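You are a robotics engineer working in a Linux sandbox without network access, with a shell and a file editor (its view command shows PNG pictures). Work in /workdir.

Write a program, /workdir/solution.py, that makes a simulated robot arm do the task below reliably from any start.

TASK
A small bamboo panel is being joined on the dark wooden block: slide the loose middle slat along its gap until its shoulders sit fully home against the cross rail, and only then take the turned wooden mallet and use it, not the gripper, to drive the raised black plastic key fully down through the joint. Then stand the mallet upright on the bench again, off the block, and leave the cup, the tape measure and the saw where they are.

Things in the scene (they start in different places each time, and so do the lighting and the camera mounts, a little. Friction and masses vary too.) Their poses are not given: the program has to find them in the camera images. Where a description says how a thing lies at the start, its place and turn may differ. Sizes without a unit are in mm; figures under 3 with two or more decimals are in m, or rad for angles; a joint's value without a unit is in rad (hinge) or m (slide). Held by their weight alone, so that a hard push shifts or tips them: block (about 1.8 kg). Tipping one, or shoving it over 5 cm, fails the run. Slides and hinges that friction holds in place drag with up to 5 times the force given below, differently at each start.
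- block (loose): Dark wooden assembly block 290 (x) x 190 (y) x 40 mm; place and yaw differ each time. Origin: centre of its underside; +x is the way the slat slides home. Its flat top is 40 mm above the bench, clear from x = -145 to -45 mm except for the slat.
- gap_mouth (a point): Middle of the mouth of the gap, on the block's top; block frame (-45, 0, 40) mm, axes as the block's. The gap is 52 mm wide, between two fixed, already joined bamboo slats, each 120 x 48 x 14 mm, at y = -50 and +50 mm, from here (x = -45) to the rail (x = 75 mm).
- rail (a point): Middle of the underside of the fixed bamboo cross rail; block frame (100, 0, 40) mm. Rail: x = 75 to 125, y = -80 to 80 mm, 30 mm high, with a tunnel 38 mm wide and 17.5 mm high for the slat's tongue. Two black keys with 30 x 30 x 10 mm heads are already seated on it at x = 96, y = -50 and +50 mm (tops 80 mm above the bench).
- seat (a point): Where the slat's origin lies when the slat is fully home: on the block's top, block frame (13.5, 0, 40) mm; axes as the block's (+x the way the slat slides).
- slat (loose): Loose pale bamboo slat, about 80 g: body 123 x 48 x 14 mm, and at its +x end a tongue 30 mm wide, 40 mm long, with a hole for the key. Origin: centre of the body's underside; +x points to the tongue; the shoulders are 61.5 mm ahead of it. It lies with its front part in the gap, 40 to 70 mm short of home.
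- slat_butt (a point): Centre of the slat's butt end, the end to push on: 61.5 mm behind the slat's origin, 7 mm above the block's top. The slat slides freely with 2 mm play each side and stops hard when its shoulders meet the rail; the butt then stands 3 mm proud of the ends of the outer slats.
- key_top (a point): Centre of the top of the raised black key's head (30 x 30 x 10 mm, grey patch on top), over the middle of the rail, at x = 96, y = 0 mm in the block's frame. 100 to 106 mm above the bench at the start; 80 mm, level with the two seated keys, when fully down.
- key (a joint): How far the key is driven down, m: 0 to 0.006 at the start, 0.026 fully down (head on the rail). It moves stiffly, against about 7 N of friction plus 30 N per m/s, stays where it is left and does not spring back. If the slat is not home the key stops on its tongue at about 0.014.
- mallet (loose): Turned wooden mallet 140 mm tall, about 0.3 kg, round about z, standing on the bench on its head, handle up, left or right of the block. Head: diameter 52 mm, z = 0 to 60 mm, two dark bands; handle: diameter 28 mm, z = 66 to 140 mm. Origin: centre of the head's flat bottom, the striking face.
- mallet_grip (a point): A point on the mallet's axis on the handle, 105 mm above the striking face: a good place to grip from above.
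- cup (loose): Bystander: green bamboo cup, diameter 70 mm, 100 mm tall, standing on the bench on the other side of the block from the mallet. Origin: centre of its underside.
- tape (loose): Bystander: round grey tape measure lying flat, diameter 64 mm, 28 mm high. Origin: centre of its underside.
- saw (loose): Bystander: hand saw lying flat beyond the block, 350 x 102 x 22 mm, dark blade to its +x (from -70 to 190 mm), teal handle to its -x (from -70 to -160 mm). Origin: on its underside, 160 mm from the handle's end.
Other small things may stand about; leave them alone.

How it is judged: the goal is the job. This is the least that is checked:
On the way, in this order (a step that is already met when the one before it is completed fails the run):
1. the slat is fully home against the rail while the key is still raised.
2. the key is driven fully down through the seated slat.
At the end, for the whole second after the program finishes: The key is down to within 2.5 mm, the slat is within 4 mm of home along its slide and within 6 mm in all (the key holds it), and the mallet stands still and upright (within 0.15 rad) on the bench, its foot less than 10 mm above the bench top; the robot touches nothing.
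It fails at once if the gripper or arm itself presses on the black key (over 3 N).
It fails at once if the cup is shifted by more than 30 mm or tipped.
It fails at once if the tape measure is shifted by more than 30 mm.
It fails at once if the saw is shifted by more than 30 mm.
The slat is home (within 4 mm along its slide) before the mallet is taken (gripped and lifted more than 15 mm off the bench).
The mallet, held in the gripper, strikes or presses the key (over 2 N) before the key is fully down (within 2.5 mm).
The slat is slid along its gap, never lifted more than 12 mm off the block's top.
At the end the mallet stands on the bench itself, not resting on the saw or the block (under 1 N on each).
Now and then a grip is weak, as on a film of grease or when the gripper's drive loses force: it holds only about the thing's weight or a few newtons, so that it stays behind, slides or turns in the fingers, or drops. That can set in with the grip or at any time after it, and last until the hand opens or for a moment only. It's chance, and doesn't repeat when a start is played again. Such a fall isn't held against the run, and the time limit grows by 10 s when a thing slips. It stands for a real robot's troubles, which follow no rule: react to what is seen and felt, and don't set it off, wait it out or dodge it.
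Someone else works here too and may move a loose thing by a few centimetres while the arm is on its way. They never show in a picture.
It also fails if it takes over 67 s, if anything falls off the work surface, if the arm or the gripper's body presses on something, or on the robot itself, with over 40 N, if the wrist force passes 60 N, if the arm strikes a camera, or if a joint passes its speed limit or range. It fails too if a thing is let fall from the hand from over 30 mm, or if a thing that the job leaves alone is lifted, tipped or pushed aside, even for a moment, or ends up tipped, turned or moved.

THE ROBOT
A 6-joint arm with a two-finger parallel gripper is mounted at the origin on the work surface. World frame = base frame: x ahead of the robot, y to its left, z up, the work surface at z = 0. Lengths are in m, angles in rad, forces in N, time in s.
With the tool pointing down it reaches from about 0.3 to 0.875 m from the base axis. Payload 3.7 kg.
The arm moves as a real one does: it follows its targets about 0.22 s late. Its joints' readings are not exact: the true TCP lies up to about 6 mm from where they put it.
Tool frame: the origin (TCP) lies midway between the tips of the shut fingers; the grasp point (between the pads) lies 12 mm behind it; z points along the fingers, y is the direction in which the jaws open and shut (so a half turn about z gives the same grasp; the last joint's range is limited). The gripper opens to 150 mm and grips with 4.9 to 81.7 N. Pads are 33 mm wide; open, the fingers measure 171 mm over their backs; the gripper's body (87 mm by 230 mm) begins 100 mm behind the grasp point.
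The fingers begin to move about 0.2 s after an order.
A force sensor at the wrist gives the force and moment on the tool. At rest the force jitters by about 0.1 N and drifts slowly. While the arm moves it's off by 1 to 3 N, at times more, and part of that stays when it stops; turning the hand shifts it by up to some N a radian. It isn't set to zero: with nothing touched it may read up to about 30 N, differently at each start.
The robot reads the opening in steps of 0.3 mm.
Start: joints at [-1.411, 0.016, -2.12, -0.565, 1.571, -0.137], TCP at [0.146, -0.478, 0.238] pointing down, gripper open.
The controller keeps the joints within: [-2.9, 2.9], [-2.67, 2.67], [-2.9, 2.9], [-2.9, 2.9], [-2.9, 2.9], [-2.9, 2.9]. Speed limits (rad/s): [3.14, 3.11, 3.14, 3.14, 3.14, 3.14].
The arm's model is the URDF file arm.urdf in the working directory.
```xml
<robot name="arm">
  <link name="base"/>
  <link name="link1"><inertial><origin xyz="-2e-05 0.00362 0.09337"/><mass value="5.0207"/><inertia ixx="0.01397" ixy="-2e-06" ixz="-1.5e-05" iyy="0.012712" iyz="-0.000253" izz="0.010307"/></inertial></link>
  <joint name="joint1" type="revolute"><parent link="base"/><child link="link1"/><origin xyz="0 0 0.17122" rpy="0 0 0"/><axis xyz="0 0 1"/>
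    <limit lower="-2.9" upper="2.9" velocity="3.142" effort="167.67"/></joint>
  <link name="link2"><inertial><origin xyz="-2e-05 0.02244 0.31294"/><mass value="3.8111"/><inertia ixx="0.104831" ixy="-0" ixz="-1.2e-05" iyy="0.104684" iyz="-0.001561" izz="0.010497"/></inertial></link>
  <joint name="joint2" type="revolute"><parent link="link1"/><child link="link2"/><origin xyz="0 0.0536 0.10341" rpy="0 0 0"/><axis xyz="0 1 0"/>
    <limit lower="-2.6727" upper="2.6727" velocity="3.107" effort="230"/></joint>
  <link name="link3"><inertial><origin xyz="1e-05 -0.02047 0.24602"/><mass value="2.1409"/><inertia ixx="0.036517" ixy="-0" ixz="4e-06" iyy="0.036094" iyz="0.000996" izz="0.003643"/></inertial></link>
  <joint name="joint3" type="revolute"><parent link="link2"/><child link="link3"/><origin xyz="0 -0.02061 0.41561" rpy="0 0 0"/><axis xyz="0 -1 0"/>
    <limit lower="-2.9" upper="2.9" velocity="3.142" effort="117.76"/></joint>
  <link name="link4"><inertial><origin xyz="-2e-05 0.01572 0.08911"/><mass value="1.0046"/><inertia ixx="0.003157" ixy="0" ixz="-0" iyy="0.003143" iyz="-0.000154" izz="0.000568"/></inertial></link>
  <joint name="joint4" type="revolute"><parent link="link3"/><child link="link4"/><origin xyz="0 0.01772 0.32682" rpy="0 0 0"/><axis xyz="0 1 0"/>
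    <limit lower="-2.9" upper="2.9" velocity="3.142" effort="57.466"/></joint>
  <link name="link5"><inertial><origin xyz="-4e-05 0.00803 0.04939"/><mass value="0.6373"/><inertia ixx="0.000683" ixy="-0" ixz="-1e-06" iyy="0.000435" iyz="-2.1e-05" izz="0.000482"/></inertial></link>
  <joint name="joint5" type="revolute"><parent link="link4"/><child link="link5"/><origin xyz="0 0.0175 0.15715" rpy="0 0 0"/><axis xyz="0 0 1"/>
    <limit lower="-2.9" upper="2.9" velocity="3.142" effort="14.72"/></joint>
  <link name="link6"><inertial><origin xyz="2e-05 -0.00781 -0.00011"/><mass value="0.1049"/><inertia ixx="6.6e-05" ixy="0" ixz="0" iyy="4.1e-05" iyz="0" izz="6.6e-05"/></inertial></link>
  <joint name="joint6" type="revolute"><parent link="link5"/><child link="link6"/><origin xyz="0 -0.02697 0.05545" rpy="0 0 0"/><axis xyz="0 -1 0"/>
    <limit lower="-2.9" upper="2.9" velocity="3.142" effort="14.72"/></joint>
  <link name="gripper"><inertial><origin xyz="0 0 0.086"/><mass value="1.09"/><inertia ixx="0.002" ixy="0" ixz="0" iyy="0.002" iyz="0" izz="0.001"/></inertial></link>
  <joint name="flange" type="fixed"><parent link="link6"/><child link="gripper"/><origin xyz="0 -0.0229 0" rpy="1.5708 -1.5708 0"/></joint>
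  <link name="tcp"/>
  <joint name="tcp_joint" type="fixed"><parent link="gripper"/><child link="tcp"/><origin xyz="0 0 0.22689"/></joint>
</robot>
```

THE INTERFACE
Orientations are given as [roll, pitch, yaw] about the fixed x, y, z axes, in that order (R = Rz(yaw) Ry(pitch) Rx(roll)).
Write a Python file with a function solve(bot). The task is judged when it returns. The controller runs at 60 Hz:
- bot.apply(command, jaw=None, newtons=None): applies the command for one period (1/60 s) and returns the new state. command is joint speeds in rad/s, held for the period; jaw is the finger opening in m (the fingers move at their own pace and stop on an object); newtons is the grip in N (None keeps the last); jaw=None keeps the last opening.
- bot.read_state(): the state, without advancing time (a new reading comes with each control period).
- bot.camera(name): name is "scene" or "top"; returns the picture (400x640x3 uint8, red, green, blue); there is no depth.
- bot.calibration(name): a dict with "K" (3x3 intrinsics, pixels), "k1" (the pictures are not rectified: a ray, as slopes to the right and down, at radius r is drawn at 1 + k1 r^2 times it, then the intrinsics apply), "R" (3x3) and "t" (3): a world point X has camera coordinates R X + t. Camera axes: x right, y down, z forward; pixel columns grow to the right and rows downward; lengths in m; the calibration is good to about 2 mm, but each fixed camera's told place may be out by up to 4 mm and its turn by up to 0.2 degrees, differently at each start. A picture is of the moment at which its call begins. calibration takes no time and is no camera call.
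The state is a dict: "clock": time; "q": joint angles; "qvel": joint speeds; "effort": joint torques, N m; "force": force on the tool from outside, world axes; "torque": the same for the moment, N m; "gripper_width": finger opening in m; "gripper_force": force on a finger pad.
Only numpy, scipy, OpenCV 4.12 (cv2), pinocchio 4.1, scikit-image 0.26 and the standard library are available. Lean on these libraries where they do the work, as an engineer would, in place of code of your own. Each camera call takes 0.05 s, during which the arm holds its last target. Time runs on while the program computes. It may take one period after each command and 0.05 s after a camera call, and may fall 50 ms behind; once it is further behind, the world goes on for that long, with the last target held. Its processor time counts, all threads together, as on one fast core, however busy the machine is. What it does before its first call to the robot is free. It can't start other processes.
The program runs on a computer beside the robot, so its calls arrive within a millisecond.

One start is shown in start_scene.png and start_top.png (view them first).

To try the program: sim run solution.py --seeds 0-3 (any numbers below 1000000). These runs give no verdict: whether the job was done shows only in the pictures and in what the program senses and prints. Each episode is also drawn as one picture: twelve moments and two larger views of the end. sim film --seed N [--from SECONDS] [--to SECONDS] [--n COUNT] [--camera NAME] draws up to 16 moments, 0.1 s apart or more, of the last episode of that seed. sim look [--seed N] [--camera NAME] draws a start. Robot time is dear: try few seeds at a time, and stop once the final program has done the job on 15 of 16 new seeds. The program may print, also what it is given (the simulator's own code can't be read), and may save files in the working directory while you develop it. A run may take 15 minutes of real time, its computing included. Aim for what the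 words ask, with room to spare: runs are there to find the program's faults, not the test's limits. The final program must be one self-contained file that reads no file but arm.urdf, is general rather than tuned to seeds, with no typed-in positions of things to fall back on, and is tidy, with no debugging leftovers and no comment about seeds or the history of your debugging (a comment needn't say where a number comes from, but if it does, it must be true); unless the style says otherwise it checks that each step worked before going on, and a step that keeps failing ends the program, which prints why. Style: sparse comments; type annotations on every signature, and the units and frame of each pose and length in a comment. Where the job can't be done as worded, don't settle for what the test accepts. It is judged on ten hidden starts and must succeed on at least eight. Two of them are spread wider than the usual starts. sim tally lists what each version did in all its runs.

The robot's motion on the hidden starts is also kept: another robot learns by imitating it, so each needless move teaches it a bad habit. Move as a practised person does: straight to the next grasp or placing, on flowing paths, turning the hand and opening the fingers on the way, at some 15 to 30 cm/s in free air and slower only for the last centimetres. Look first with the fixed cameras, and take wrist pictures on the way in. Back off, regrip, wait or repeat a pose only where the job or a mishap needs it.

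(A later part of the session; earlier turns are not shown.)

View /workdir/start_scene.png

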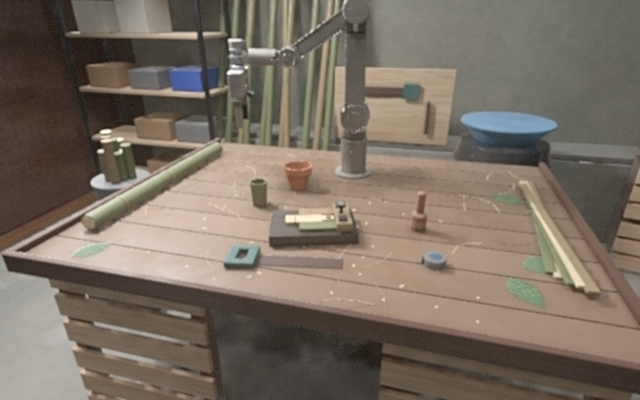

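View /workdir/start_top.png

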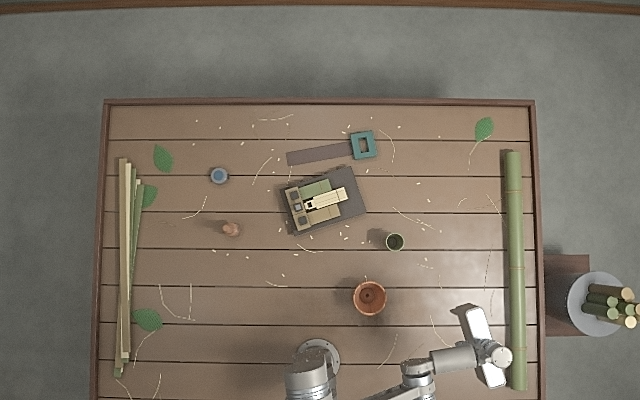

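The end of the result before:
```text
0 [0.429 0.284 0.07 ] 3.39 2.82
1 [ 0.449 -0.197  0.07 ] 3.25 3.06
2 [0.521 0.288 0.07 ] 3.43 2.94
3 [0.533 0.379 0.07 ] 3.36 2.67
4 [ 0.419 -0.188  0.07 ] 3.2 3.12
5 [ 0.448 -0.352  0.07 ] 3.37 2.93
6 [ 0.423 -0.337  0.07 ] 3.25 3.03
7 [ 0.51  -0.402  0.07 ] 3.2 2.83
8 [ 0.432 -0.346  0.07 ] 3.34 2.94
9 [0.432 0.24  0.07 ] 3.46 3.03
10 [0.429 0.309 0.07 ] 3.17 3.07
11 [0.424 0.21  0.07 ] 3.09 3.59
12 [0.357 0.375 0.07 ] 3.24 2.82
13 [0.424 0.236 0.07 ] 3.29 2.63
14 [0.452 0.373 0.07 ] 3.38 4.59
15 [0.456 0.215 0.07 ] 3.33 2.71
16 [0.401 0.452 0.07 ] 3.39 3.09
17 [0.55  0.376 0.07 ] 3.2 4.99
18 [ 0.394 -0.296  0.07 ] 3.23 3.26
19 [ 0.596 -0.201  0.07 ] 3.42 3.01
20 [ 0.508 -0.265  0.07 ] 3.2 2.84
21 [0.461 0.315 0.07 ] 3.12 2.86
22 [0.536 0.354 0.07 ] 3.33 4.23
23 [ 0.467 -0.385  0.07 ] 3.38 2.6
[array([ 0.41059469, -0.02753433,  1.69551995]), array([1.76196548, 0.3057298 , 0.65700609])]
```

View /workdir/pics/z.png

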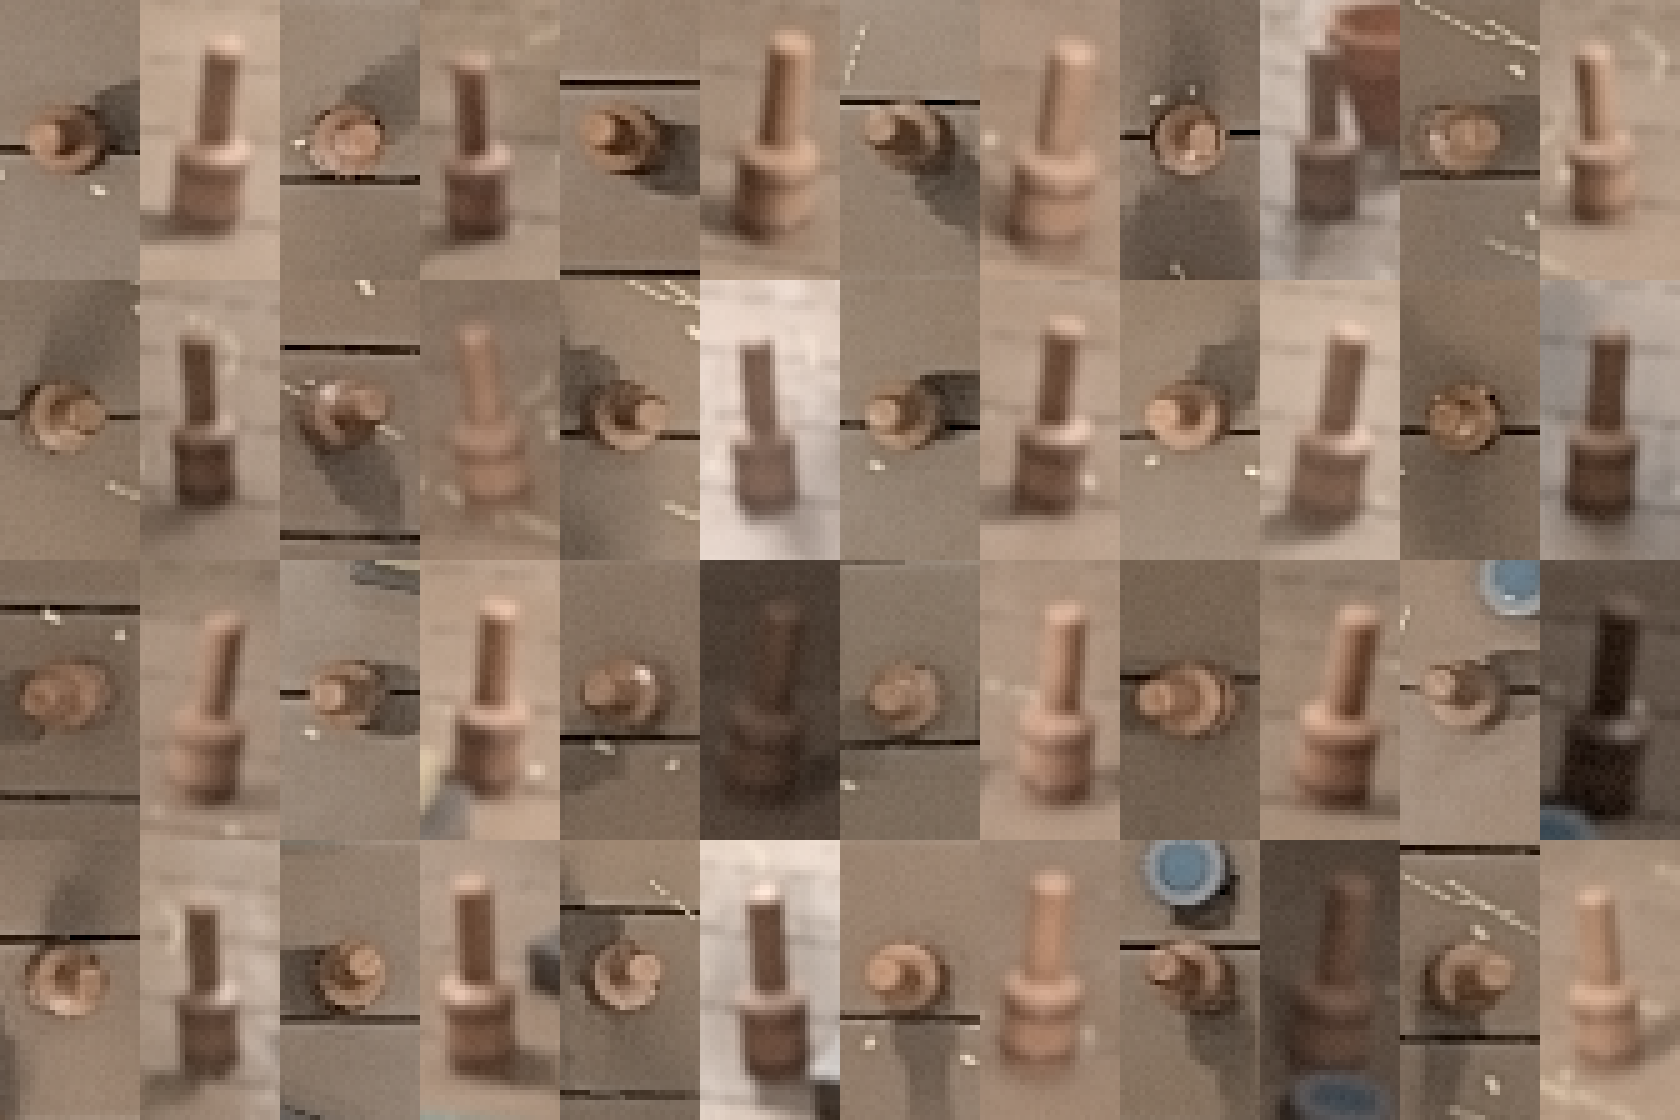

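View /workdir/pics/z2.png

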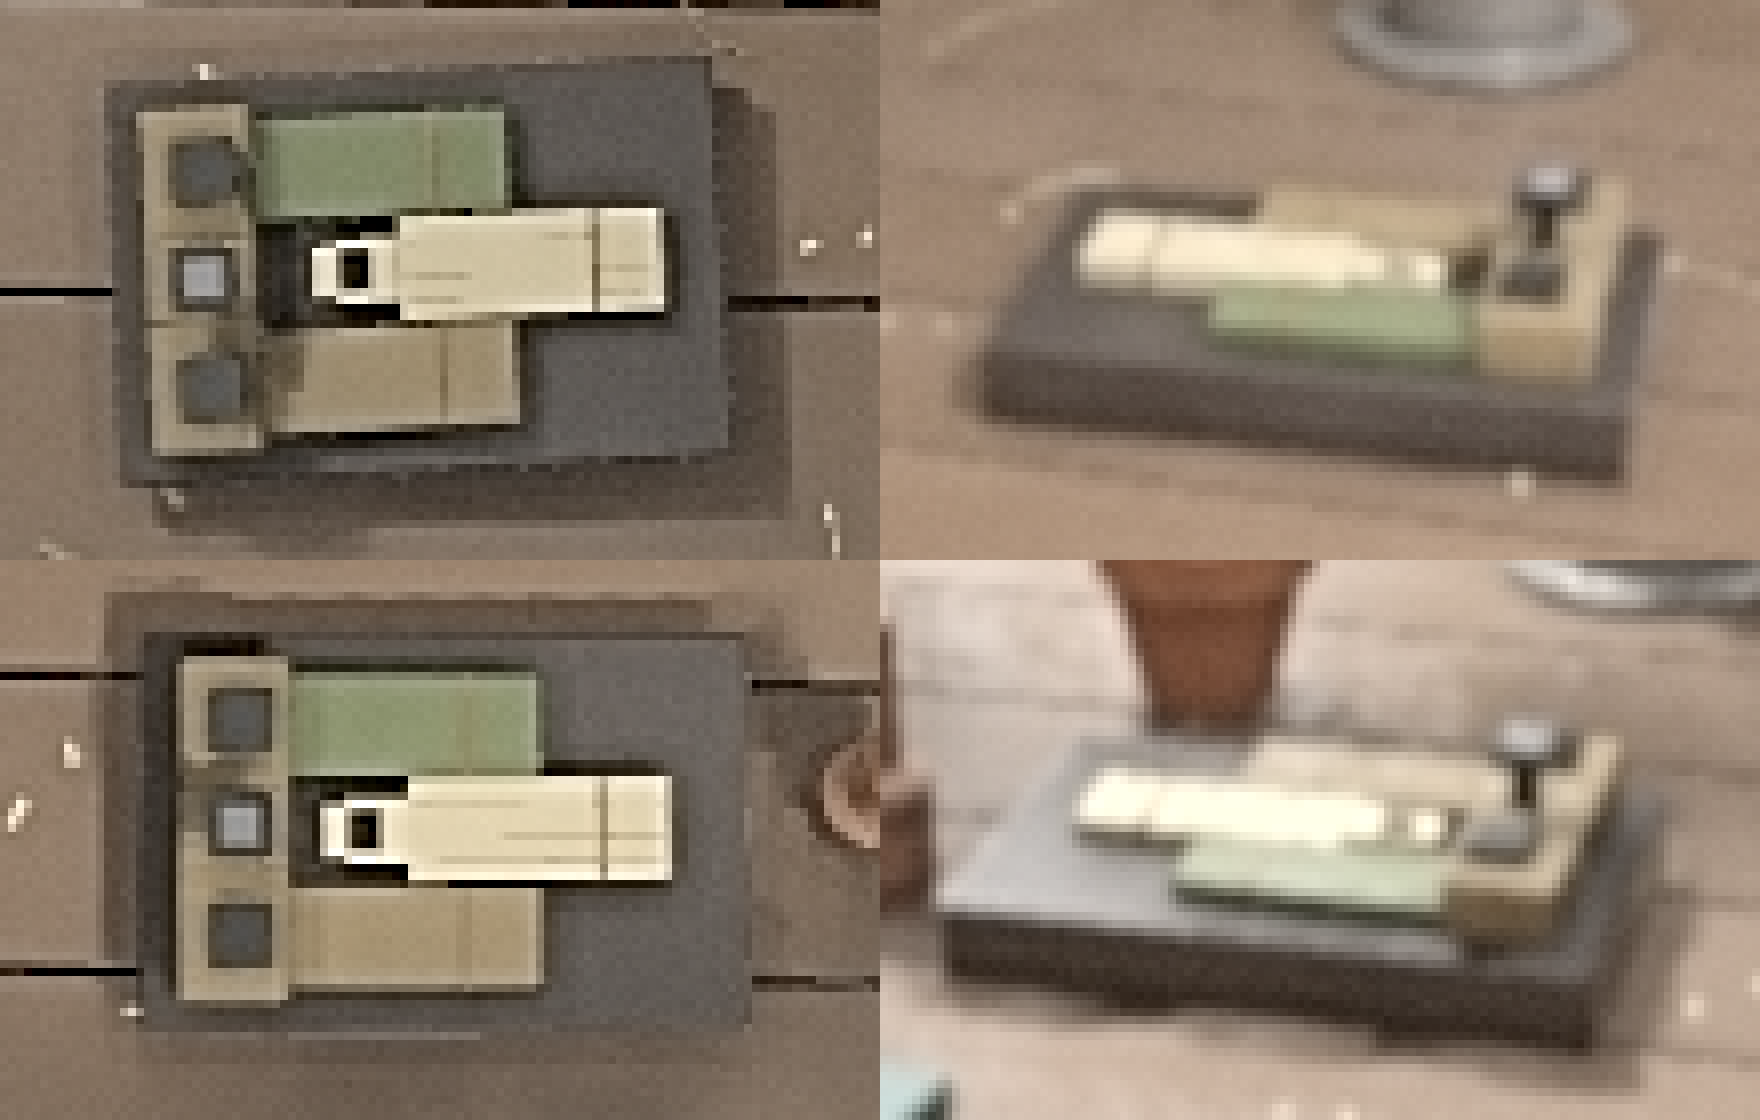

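```bash
cd /workdir; cat > f.py <<'E'
import pickle,cv2,numpy as np
def proj(c,X):
    p=X@c['R'].T+c['t'];u=p[...,:2]/p[...,2:];u=u*(1+c['k1']*(u*u).sum(-1,keepdims=True));return (u*c['K'][0,0]+c['K'][:2,2]).astype(np.float32)
D=[pickle.load(open(f'data/s{s}.pkl','rb')) for s in range(24)]
rows=[]
for s in (4,7,14,17,20):
    d=D[s];t=[]
    for cam,b in (('top',(150,130,500,330)),('scene',(150,120,500,320))):
        f=np.log(cv2.GaussianBlur(d[cam][0].astype(np.float32),(0,0),.8)+8)
        for r in (f[...,0]-f[...,1],(f[...,0]-f[...,1])-.6*(f[...,1]-f[...,2])):
            r=r[b[1]:b[3],b[0]:b[2]];t.append(np.clip(100+(r-np.median(r))*1000,0,255).astype(np.uint8))
    rows.append(np.hstack(t))
cv2.imwrite('pics/z.png',cv2.resize(np.vstack(rows),None,fx=1.4,fy=1.4))
print([[int(i.mean()) for i in D[s]['scene']] for s in (13,14,17,22)],[int(d['top'][0].mean()) for d in D])
x,y=np.meshgrid(np.arange(.3,1.0,.002),np.arange(-.55,.55,.002),indexing='ij');G=np.stack([x,y,0*x],-1)
for cam in ('top','scene'):
    O=[]
    for d in D:
        g=np.log(np.mean(d[cam],(0,3)).astype(np.float32)+5);o=cv2.remap(g,proj(d['cal_'+cam],G),None,cv2.INTER_CUBIC)
        O.append(np.clip(o-cv2.GaussianBlur(o,(0,0),4),-.15,.15))
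    ref=O[0]
    for it in range(3):
        S=[];A=[]
        for o in O:
            m=cv2.matchTemplate(o,ref[15:-15,15:-15],cv2.TM_CCORR);m=cv2.resize(m,None,fx=5,fy=5,interpolation=cv2.INTER_CUBIC)
            j,i=(np.array(cv2.minMaxLoc(m)[3])-77)/5;S.append((i*2,j*2));A.append(cv2.warpAffine(o,np.array([[1,0,-j],[0,1,-i]]),o.shape[::-1]))
        ref=np.median(A,0).astype(np.float32)
    S=np.array(S);S-=S.mean(0);print(cam,S.std(0),S.round(1).T)
E
python3 f.py
```

View /workdir/pics/z.png

```text
[[124, 124, 124, 124], [64, 64, 64, 64], [62, 62, 63, 62], [68, 68, 68, 68]] [104, 110, 102, 104, 109, 106, 107, 112, 105, 101, 112, 115, 109, 107, 103, 105, 103, 111, 108, 100, 111, 115, 105, 103]
top [3.34065862 3.0839639 ] [[-0.8 -2.   2.   0.  -2.   0.   0.8  0.8 -1.6  3.6 -4.8 -6.   0.4  6.
   1.6 -0.4 -4.  -6.   0.4  2.8  0.4  8.4 -2.   2.4]
 [-1.2  5.2  0.4 -5.2 -0.1 -0.8 -2.4 -2.4 -4.4  2.   2.8 -0.1  3.6  3.6
   2.  -0.8 -6.   2.4 -0.1  3.6 -4.4  4.8 -0.4 -1.2]]
scene [4.41801866 2.71026854] [[ -4.    6.8  -5.2   1.2 -10.8  -2.   -1.6  -3.2   5.2  -3.2   0.8  -1.6
    6.4  -3.6   0.4   2.4   7.2   2.4   6.8  -4.4   2.4   1.2  -3.6   0.8]
 [ -2.    0.8   0.8  -0.8  -3.2  -4.4  -5.2   1.2  -2.4   1.2   3.6  -6.4
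    0.8   0.4   2.4   2.8   3.2  -0.    4.8  -0.    0.8   0.4   1.6   0.4]]
```

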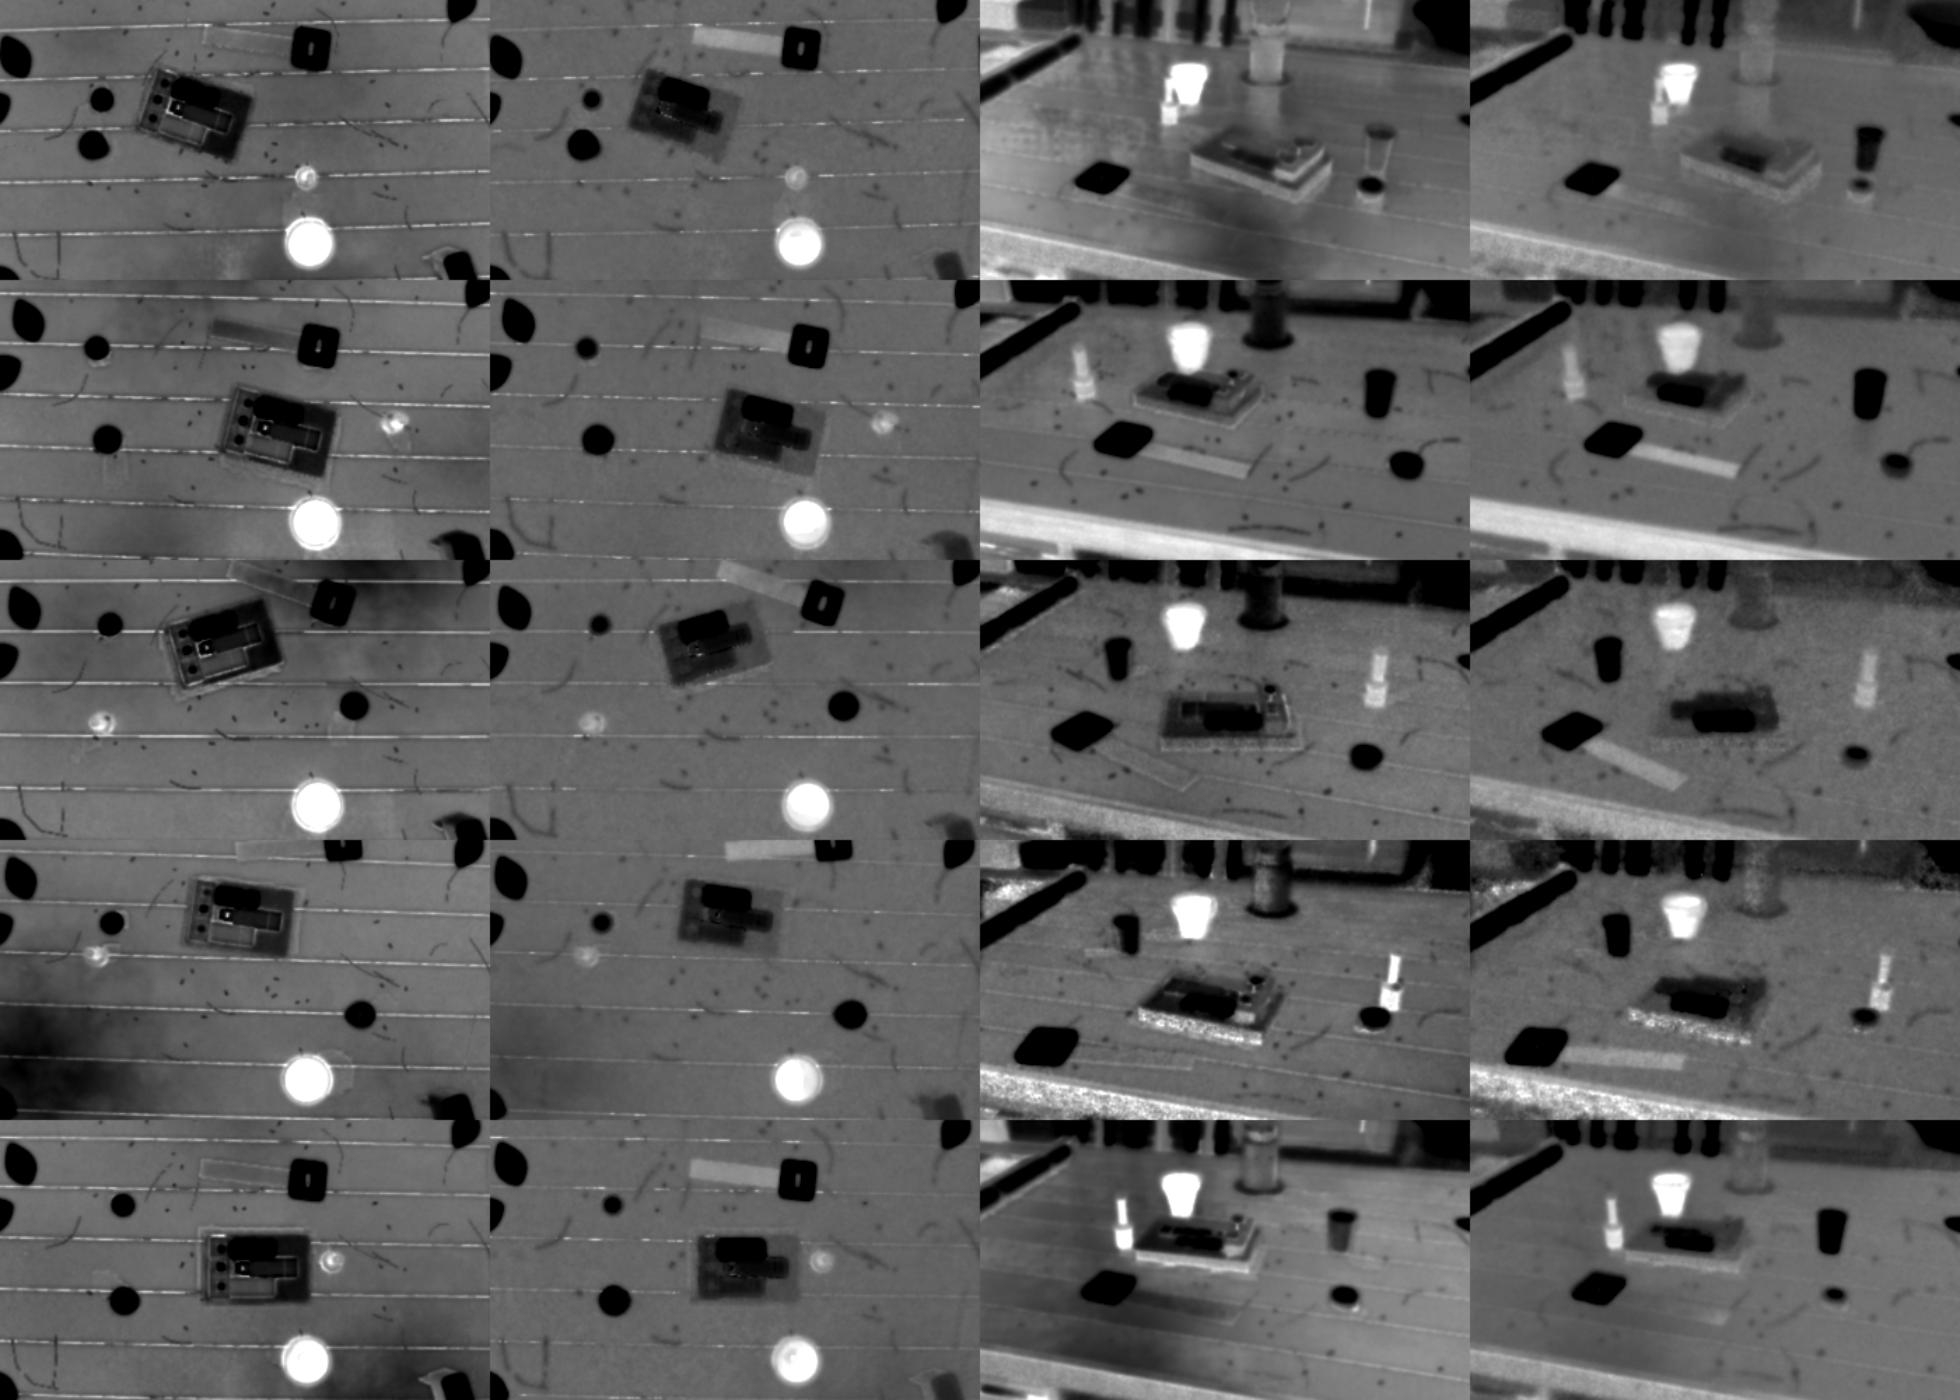

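```bash
cd /workdir; cat > probe.py <<'E'
import numpy as np, pickle, pinocchio as pin
def solve(bot):
    m=pin.buildModelFromUrdf('arm.urdf');d=m.createData();f=m.getFrameId('tcp')
    def fk(q):
        pin.framesForwardKinematics(m,d,q);return d.oMf[f].copy()
    s=bot.read_state();q=s['q'].copy();T=fk(q);R=T.rotation.copy();p=T.translation.copy();L=[]
    print(R,p)
    def step(v,**k):
        nonlocal q,p,s
        p=p+np.array(v)/60;T=fk(q)
        e=np.r_[p-T.translation,pin.log3(R@T.rotation.T)]
        dq=np.linalg.solve(pin.computeFrameJacobian(m,d,q,f,pin.LOCAL_WORLD_ALIGNED),e);q=q+dq
        s=bot.apply(dq*60,**k);L.append(np.r_[s['clock'],p,fk(s['q']).translation,s['force'],s['gripper_width'],s['gripper_force']])
    for i in range(10):step([0,0,0])
    for i in range(60):step([0.2,0.05,-.218],jaw=0.,newtons=40)
    for i in range(60):step([0,0,0])
    f0=s['force'][2]
    for i in range(400):
        step([0,0,-.006])
        if s['force'][2]-f0>6:break
    for i in range(60):step([0,0,0])
    for i in range(30):step([0,0,.1],jaw=.08)
    for i in range(40):step([0,0,0])
    np.save('data/probe.npy',L)
E
sim run probe.py --seeds 1; python3 -c "
import numpy as np
np.set_printoptions(suppress=True,precision=2,linewidth=200,threshold=99999)
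L=np.load('data/probe.npy');L[:,1:7]*=1000;L[:,7:10]-=L[0,7:10];L[:,10]*=1000
L=np.c_[L,np.gradient(L[:,6],L[:,0])]
print(L[8:110:2]);print(L[110:-150:20]);print(L[-150::3])"; python3 -c "import matplotlib"
```

```text
seed 1: ran (9.7 s)
  peaks (forces smoothed over 0.04 s; joint_speed as a share of its limit): {'wrist_N': 28.86, 'joint_speed': 0.25}
  printed:
    [[ 2.92443813e-01 -9.56282670e-01 -2.68105203e-04]
     [-9.56281070e-01 -2.92443820e-01  1.76844300e-03]
     [-1.76953710e-03 -2.60786283e-04 -9.99998400e-01]] [ 0.14616953 -0.47757847  0.23775964]
seed 1 drawn, picture: /workdir/pics/film_25_1.png
1 run
[[   0.15  146.17 -477.58  237.76  146.16 -477.58  237.76    0.05    0.26    0.07  149.87    0.     -0.41]
 [   0.18  149.5  -476.75  234.13  146.16 -477.58  237.77    0.02    0.33    0.13  149.87    0.     -0.12]
 [   0.22  156.17 -475.08  226.86  146.16 -477.58  237.79   -0.46    0.38    0.13  149.87    0.      0.34]
 [   0.25  162.84 -473.41  219.59  146.64 -477.79  237.69   -0.72    0.37    0.14  149.87    0.     -5.29]
 [   0.28  169.5  -471.75  212.33  147.94 -478.22  237.16   -0.74   -0.08    1.49  149.87    0.    -32.83]
 [   0.32  176.17 -470.08  205.06  150.21 -478.34  235.47   -1.18    0.08    2.29  149.87    0.    -71.41]
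 [   0.35  182.84 -468.41  197.79  153.35 -477.96  232.44   -1.24   -0.02    1.93  149.87    0.   -108.82]
 [   0.38  189.5  -466.75  190.53  157.21 -477.12  228.26   -1.49   -0.38    1.12  149.26    0.   -140.1 ]
 [   0.42  196.17 -465.08  183.26  161.69 -475.99  223.17   -0.54    0.46    1.26  146.22    0.   -163.77]
 [   0.45  202.84 -463.41  175.99  166.64 -474.69  217.44   -1.08    0.21    0.76  141.66    0.   -176.61]
 [   0.48  209.5  -461.75  168.73  172.01 -473.36  211.35   -0.19    0.99    0.83  136.5     0.   -187.85]
 [   0.52  216.17 -460.08  161.46  177.66 -471.96  204.95   -0.98    1.12    1.04  130.72    0.   -196.08]
 [   0.55  222.84 -458.41  154.19  183.54 -470.5   198.32    0.15    1.61    1.18  124.94    0.   -200.  ]
 [   0.58  229.5  -456.75  146.93  189.67 -469.06  191.58    0.02    1.93    0.78  119.17    0.   -204.6 ]
 [   0.62  236.17 -455.08  139.66  195.92 -467.56  184.73   -1.06    1.01   -0.15  113.39    0.   -207.85]
 [   0.65  242.84 -453.41  132.39  202.3  -466.05  177.79   -0.1     0.36   -0.86  107.62    0.   -210.23]
 [   0.68  249.5  -451.75  125.13  208.69 -464.48  170.72   -0.16    0.86   -0.74  101.54    0.   -210.21]
 [   0.72  256.17 -450.08  117.86  215.21 -462.91  163.64    0.39    0.2    -1.07   95.76    0.   -213.74]
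 [   0.75  262.84 -448.41  110.59  221.74 -461.31  156.5     0.29    0.87   -1.58   89.98    0.   -213.17]
 [   0.78  269.5  -446.75  103.33  228.35 -459.72  149.38    0.01    0.3    -0.71   83.9     0.   -214.95]
 [   0.82  276.17 -445.08   96.06  234.91 -458.14  142.23   -0.38    0.67   -0.42   78.13    0.   -216.15]
 [   0.85  282.84 -443.41   88.79  241.51 -456.46  135.02   -0.73   -0.07   -0.33   72.05    0.   -215.92]
 [   0.88  289.5  -441.75   81.53  248.14 -454.85  127.84   -0.53    0.22    0.09   66.27    0.   -214.76]
 [   0.92  296.17 -440.08   74.26  254.8  -453.17  120.63   -0.74    0.39   -0.42   60.5     0.   -216.91]
 [   0.95  302.84 -438.41   66.99  261.45 -451.51  113.41    0.17    0.26    0.06   54.42    0.   -215.25]
 [   0.98  309.5  -436.75   59.73  268.08 -449.87  106.2     0.37    0.01    0.03   48.64    0.   -217.57]
 [   1.02  316.17 -435.08   52.46  274.77 -448.23   99.02    0.01   -0.27    0.7    42.56    0.   -216.72]
 [   1.05  322.84 -433.41   45.19  281.44 -446.54   91.79   -1.02    0.09    1.1    36.78    0.   -216.52]
 [   1.08  329.5  -431.75   37.93  288.05 -444.76   84.5    -1.03    0.47    0.75   30.7     0.   -222.32]
 [   1.12  336.17 -430.08   30.66  294.55 -442.75   77.02   -0.88   -0.07   -0.21   24.93    0.   -223.72]
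 [   1.15  342.84 -428.41   23.39  301.06 -440.81   69.63   -1.25   -0.2    -1.17   19.15    0.   -220.47]
 [   1.18  346.17 -427.58   19.76  307.65 -438.96   62.29   -1.2     0.19   -0.53   13.07    0.   -218.28]
 [   1.22  346.17 -427.58   19.76  314.19 -437.21   55.08    0.27    0.48   -0.47    7.3     0.   -214.57]
 [   1.25  346.17 -427.58   19.76  320.23 -435.36   48.11    0.86    0.42   -0.42    3.65    0.   -200.2 ]
 [   1.28  346.17 -427.58   19.76  325.44 -433.54   41.78    1.27    0.93   -0.58    1.82    0.   -176.07]
 [   1.32  346.17 -427.58   19.76  329.74 -431.89   36.45    0.92    0.4    -0.17    0.91    0.   -145.  ]
 [   1.35  346.17 -427.58   19.76  333.19 -430.52   32.14    0.66    0.43   -0.68    0.61    0.   -113.88]
 [   1.38  346.17 -427.58   19.76  335.93 -429.41   28.84    1.2     1.02   -0.54    0.61    0.    -84.45]
 [   1.42  346.17 -427.58   19.76  338.1  -428.69   26.43    0.92    0.6    -0.89    0.61    0.    -59.49]
 [   1.45  346.17 -427.58   19.76  339.9  -428.38   24.84    0.97    0.96   -0.91    0.61    0.    -37.03]
 [   1.48  346.17 -427.58   19.76  341.33 -428.35   23.9     0.58    0.56   -0.14    0.61    0.    -23.1 ]
 [   1.52  346.17 -427.58   19.76  342.46 -428.41   23.29    0.1     0.23   -0.04    0.61    0.    -12.86]
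 [   1.55  346.17 -427.58   19.76  343.36 -428.62   22.99    0.3     0.49    0.09    0.61    0.     -7.34]
 [   1.58  346.17 -427.58   19.76  344.06 -428.74   22.74   -0.05    0.56   -0.15    0.61    0.     -6.16]
 [   1.62  346.17 -427.58   19.76  344.61 -428.85   22.58   -0.06    0.82   -0.04    0.61    0.     -4.88]
 [   1.65  346.17 -427.58   19.76  345.   -428.95   22.41   -0.11    0.71    0.09    0.61    0.     -5.66]
 [   1.68  346.17 -427.58   19.76  345.31 -428.98   22.23   -0.09    0.27    0.1     0.61    0.     -4.2 ]
 [   1.72  346.17 -427.58   19.76  345.52 -428.97   22.03   -0.07    0.26    0.09    0.61    0.     -8.1 ]
 [   1.75  346.17 -427.58   19.76  345.72 -428.95   21.85   -0.11    0.35    0.12    0.61    0.     -4.7 ]
 [   1.78  346.17 -427.58   19.76  345.86 -428.85   21.66   -0.16    0.37    0.06    0.61    0.     -5.1 ]
 [   1.82  346.17 -427.58   19.76  346.02 -428.86   21.55   -0.09    0.41    0.04    0.61    0.     -4.17]]
[[   1.85  346.17 -427.58   19.76  346.06 -428.74   21.31   -0.01    0.45    0.46    0.61    0.     -5.83]
 [   2.18  346.17 -427.58   19.66  346.51 -428.32   20.51   -0.09    0.5    -0.09    0.61    0.     -0.81]
 [   2.52  346.17 -427.58   17.66  346.6  -428.34   19.46   -0.23    0.31    0.21    0.61    0.     -4.65]
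 [   2.85  346.17 -427.58   15.66  346.76 -428.5    17.64    0.14    0.4     0.22    0.61    0.     -5.49]
 [   3.18  346.17 -427.58   13.66  346.73 -428.49   15.65   -0.01    0.53    0.14    0.61    0.     -7.87]
 [   3.52  346.17 -427.58   11.66  346.63 -428.28   13.51   -0.27    0.39    0.11    0.61    0.     -6.98]
 [   3.85  346.17 -427.58    9.66  346.58 -428.29   11.54    0.1     0.6    -0.08    0.61    0.     -5.15]
 [   4.18  346.17 -427.58    7.66  346.58 -428.23    9.49   -0.01    0.29    0.1     0.61    0.     -6.59]
 [   4.52  346.17 -427.58    5.66  346.58 -428.24    7.52    0.17    0.32    0.12    0.61    0.     -5.96]
 [   4.85  346.17 -427.58    3.66  346.54 -428.24    5.48    0.22    0.45    0.16    0.61    0.     -6.72]
 [   5.18  346.17 -427.58    1.66  346.57 -428.22    3.48   -0.02    0.46    0.46    0.61    0.     -5.16]
 [   5.52  346.17 -427.58   -0.34  346.58 -428.24    1.48    0.04    0.19    0.43    0.61    0.     -4.89]
 [   5.85  346.17 -427.58   -2.34  346.57 -428.23   -0.51   -0.04    0.36    0.14    0.61    0.     -6.83]]
[[   5.92  346.17 -427.58   -2.74  346.6  -428.24   -0.88   -0.19    0.22    0.01    0.61    0.     -6.54]
 [   5.97  346.17 -427.58   -3.04  346.57 -428.25   -1.2    -0.41    0.44    0.11    0.61    0.     -6.89]
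 [   6.02  346.17 -427.58   -3.34  346.6  -428.25   -1.5    -0.08    0.54    0.05    0.61    0.     -5.38]
 [   6.07  346.17 -427.58   -3.64  346.58 -428.25   -1.84   -0.      0.26    0.24    0.61    0.     -6.22]
 [   6.12  346.17 -427.58   -3.94  346.59 -428.23   -2.12   -0.02    0.48    0.14    0.61    0.     -6.37]
 [   6.17  346.17 -427.58   -4.24  346.56 -428.25   -2.4    -0.1     0.16    0.06    0.61    0.     -5.78]
 [   6.22  346.17 -427.58   -4.54  346.59 -428.28   -2.67   -1.18    1.91    4.11    0.61    1.96   -3.05]
 [   6.27  346.17 -427.58   -4.64  346.6  -428.25   -2.79   -5.59    8.09   15.07    0.61    7.47    0.32]
 [   6.32  346.17 -427.58   -4.64  346.58 -428.3    -2.74   -5.58    7.92   15.14    0.61    7.6    -0.98]
 [   6.37  346.17 -427.58   -4.64  346.63 -428.31   -2.72   -7.59    9.72   19.11    0.61    9.57    0.62]
 [   6.42  346.17 -427.58   -4.64  346.6  -428.3    -2.77   -8.25   10.49   20.77    0.61   10.32   -0.85]
 [   6.47  346.17 -427.58   -4.64  346.61 -428.31   -2.76   -8.75   11.39   21.95    0.61   10.95   -0.36]
 [   6.52  346.17 -427.58   -4.64  346.65 -428.3    -2.77   -9.22   11.64   22.86    0.61   11.35    0.28]
 [   6.57  346.17 -427.58   -4.64  346.63 -428.33   -2.75   -9.19   12.09   23.3     0.61   11.61   -0.08]
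 [   6.62  346.17 -427.58   -4.64  346.6  -428.26   -2.8    -9.49   12.19   23.75    0.61   11.8    -0.2 ]
 [   6.67  346.17 -427.58   -4.64  346.59 -428.29   -2.79   -9.59   12.29   24.22    0.61   11.91   -0.58]
 [   6.72  346.17 -427.58   -4.64  346.61 -428.31   -2.77   -9.55   12.42   24.05    0.61   12.     -0.14]
 [   6.77  346.17 -427.58   -4.64  346.61 -428.3    -2.77   -9.57   12.46   24.32    0.61   12.05   -1.68]
 [   6.82  346.17 -427.58   -4.64  346.6  -428.29   -2.79   -9.64   12.56   24.24    0.61   12.08    0.12]
 [   6.87  346.17 -427.58   -4.64  346.63 -428.29   -2.77   -9.66   12.58   24.27    0.61   12.11    0.32]
 [   6.92  346.17 -427.58   -4.64  346.62 -428.33   -2.74   -9.79   12.67   24.3     0.61   12.12    1.07]
 [   6.97  346.17 -427.58   -4.64  346.62 -428.3    -2.77   -9.59   12.59   24.56    0.61   12.13   -1.02]
 [   7.02  346.17 -427.58   -4.64  346.62 -428.31   -2.75   -9.56   12.66   24.55    0.61   12.14    0.05]
 [   7.07  346.17 -427.58   -4.64  346.62 -428.3    -2.77   -9.68   12.75   24.34    0.61   12.14    0.86]
 [   7.12  346.17 -427.58   -4.64  346.62 -428.33   -2.76   -9.91   12.66   24.49    0.61   12.15    0.96]
 [   7.17  346.17 -427.58   -4.64  346.63 -428.35   -2.75   -9.67   12.52   24.43    0.61   12.15    0.57]
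 [   7.22  346.17 -427.58   -4.64  346.62 -428.32   -2.76   -9.65   12.94   24.56    0.61   12.15    0.3 ]
 [   7.27  346.17 -427.58   -1.31  346.63 -428.33   -2.74   -9.6    12.65   24.48    0.61   12.15    0.98]
 [   7.32  346.17 -427.58    3.69  346.61 -428.29   -2.75   -8.28   10.48   19.69    0.61    9.72    2.14]
 [   7.37  346.17 -427.58    8.69  346.46 -428.01   -2.57   -0.36    0.22    0.3     0.61    0.      6.85]
 [   7.42  346.17 -427.58   13.69  345.99 -427.24   -1.76   -0.21    0.3    -0.88    0.61    0.     31.64]
 [   7.47  346.17 -427.58   18.69  345.75 -426.87    0.6     0.28    0.07   -0.      2.43    0.     62.69]
 [   7.52  346.17 -427.58   23.69  345.82 -426.92    4.32   -0.28    0.31   -0.16    8.82    0.     86.16]
 [   7.57  346.17 -427.58   28.69  346.06 -427.35    8.96   -0.52    0.01   -0.41   16.72    0.     98.31]
 [   7.62  346.17 -427.58   33.69  346.32 -427.81   13.97   -0.5     0.16   -0.57   25.23    0.    102.4 ]
 [   7.67  346.17 -427.58   38.69  346.6  -428.19   19.17   -0.19   -0.81   -0.01   34.05    0.    102.62]
 [   7.72  346.17 -427.58   43.69  346.72 -428.38   24.2     0.17    0.24    0.46   42.86    0.    100.31]
 [   7.77  346.17 -427.58   45.36  346.79 -428.47   29.2    -0.01   -0.29    0.67   51.68    0.     99.42]
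 [   7.82  346.17 -427.58   45.36  346.89 -428.67   34.05   -0.7     0.55    1.44   60.5     0.     92.74]
 [   7.87  346.17 -427.58   45.36  347.05 -428.94   38.17   -0.39    0.39    0.51   69.31    0.     71.13]
 [   7.92  346.17 -427.58   45.36  347.15 -429.04   41.12   -0.47   -0.05    0.85   76.3     0.     48.09]
 [   7.97  346.17 -427.58   45.36  347.06 -428.95   42.92    0.41    0.38    0.57   78.74    0.     25.56]
 [   8.02  346.17 -427.58   45.36  346.9  -428.67   43.86   -0.08    0.52    0.66   79.65    0.     13.07]
 [   8.07  346.17 -427.58   45.36  346.74 -428.38   44.33   -0.2     0.76    0.07   79.95    0.      6.23]
 [   8.12  346.17 -427.58   45.36  346.6  -428.17   44.57   -0.1     0.36    0.28   79.95    0.      4.67]
 [   8.17  346.17 -427.58   45.36  346.54 -428.06   44.79    0.06    0.37    0.05   79.95    0.      4.45]
 [   8.22  346.17 -427.58   45.36  346.46 -427.99   44.92    0.06    0.55   -0.19   79.95    0.      2.91]
 [   8.27  346.17 -427.58   45.36  346.45 -427.96   45.05   -0.07    0.34   -0.17   79.95    0.      3.44]
 [   8.32  346.17 -427.58   45.36  346.45 -427.99   45.23   -0.21    0.22   -0.01   79.95    0.      3.47]
 [   8.37  346.17 -427.58   45.36  346.48 -427.99   45.37   -0.2     0.27    0.27   79.95    0.      3.45]]
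Traceback (most recent call last):
  File "<string>", line 1, in <module>
    import matplotlib
ModuleNotFoundError: No module named 'matplotlib'
```

View /workdir/pics/film_25_1.png

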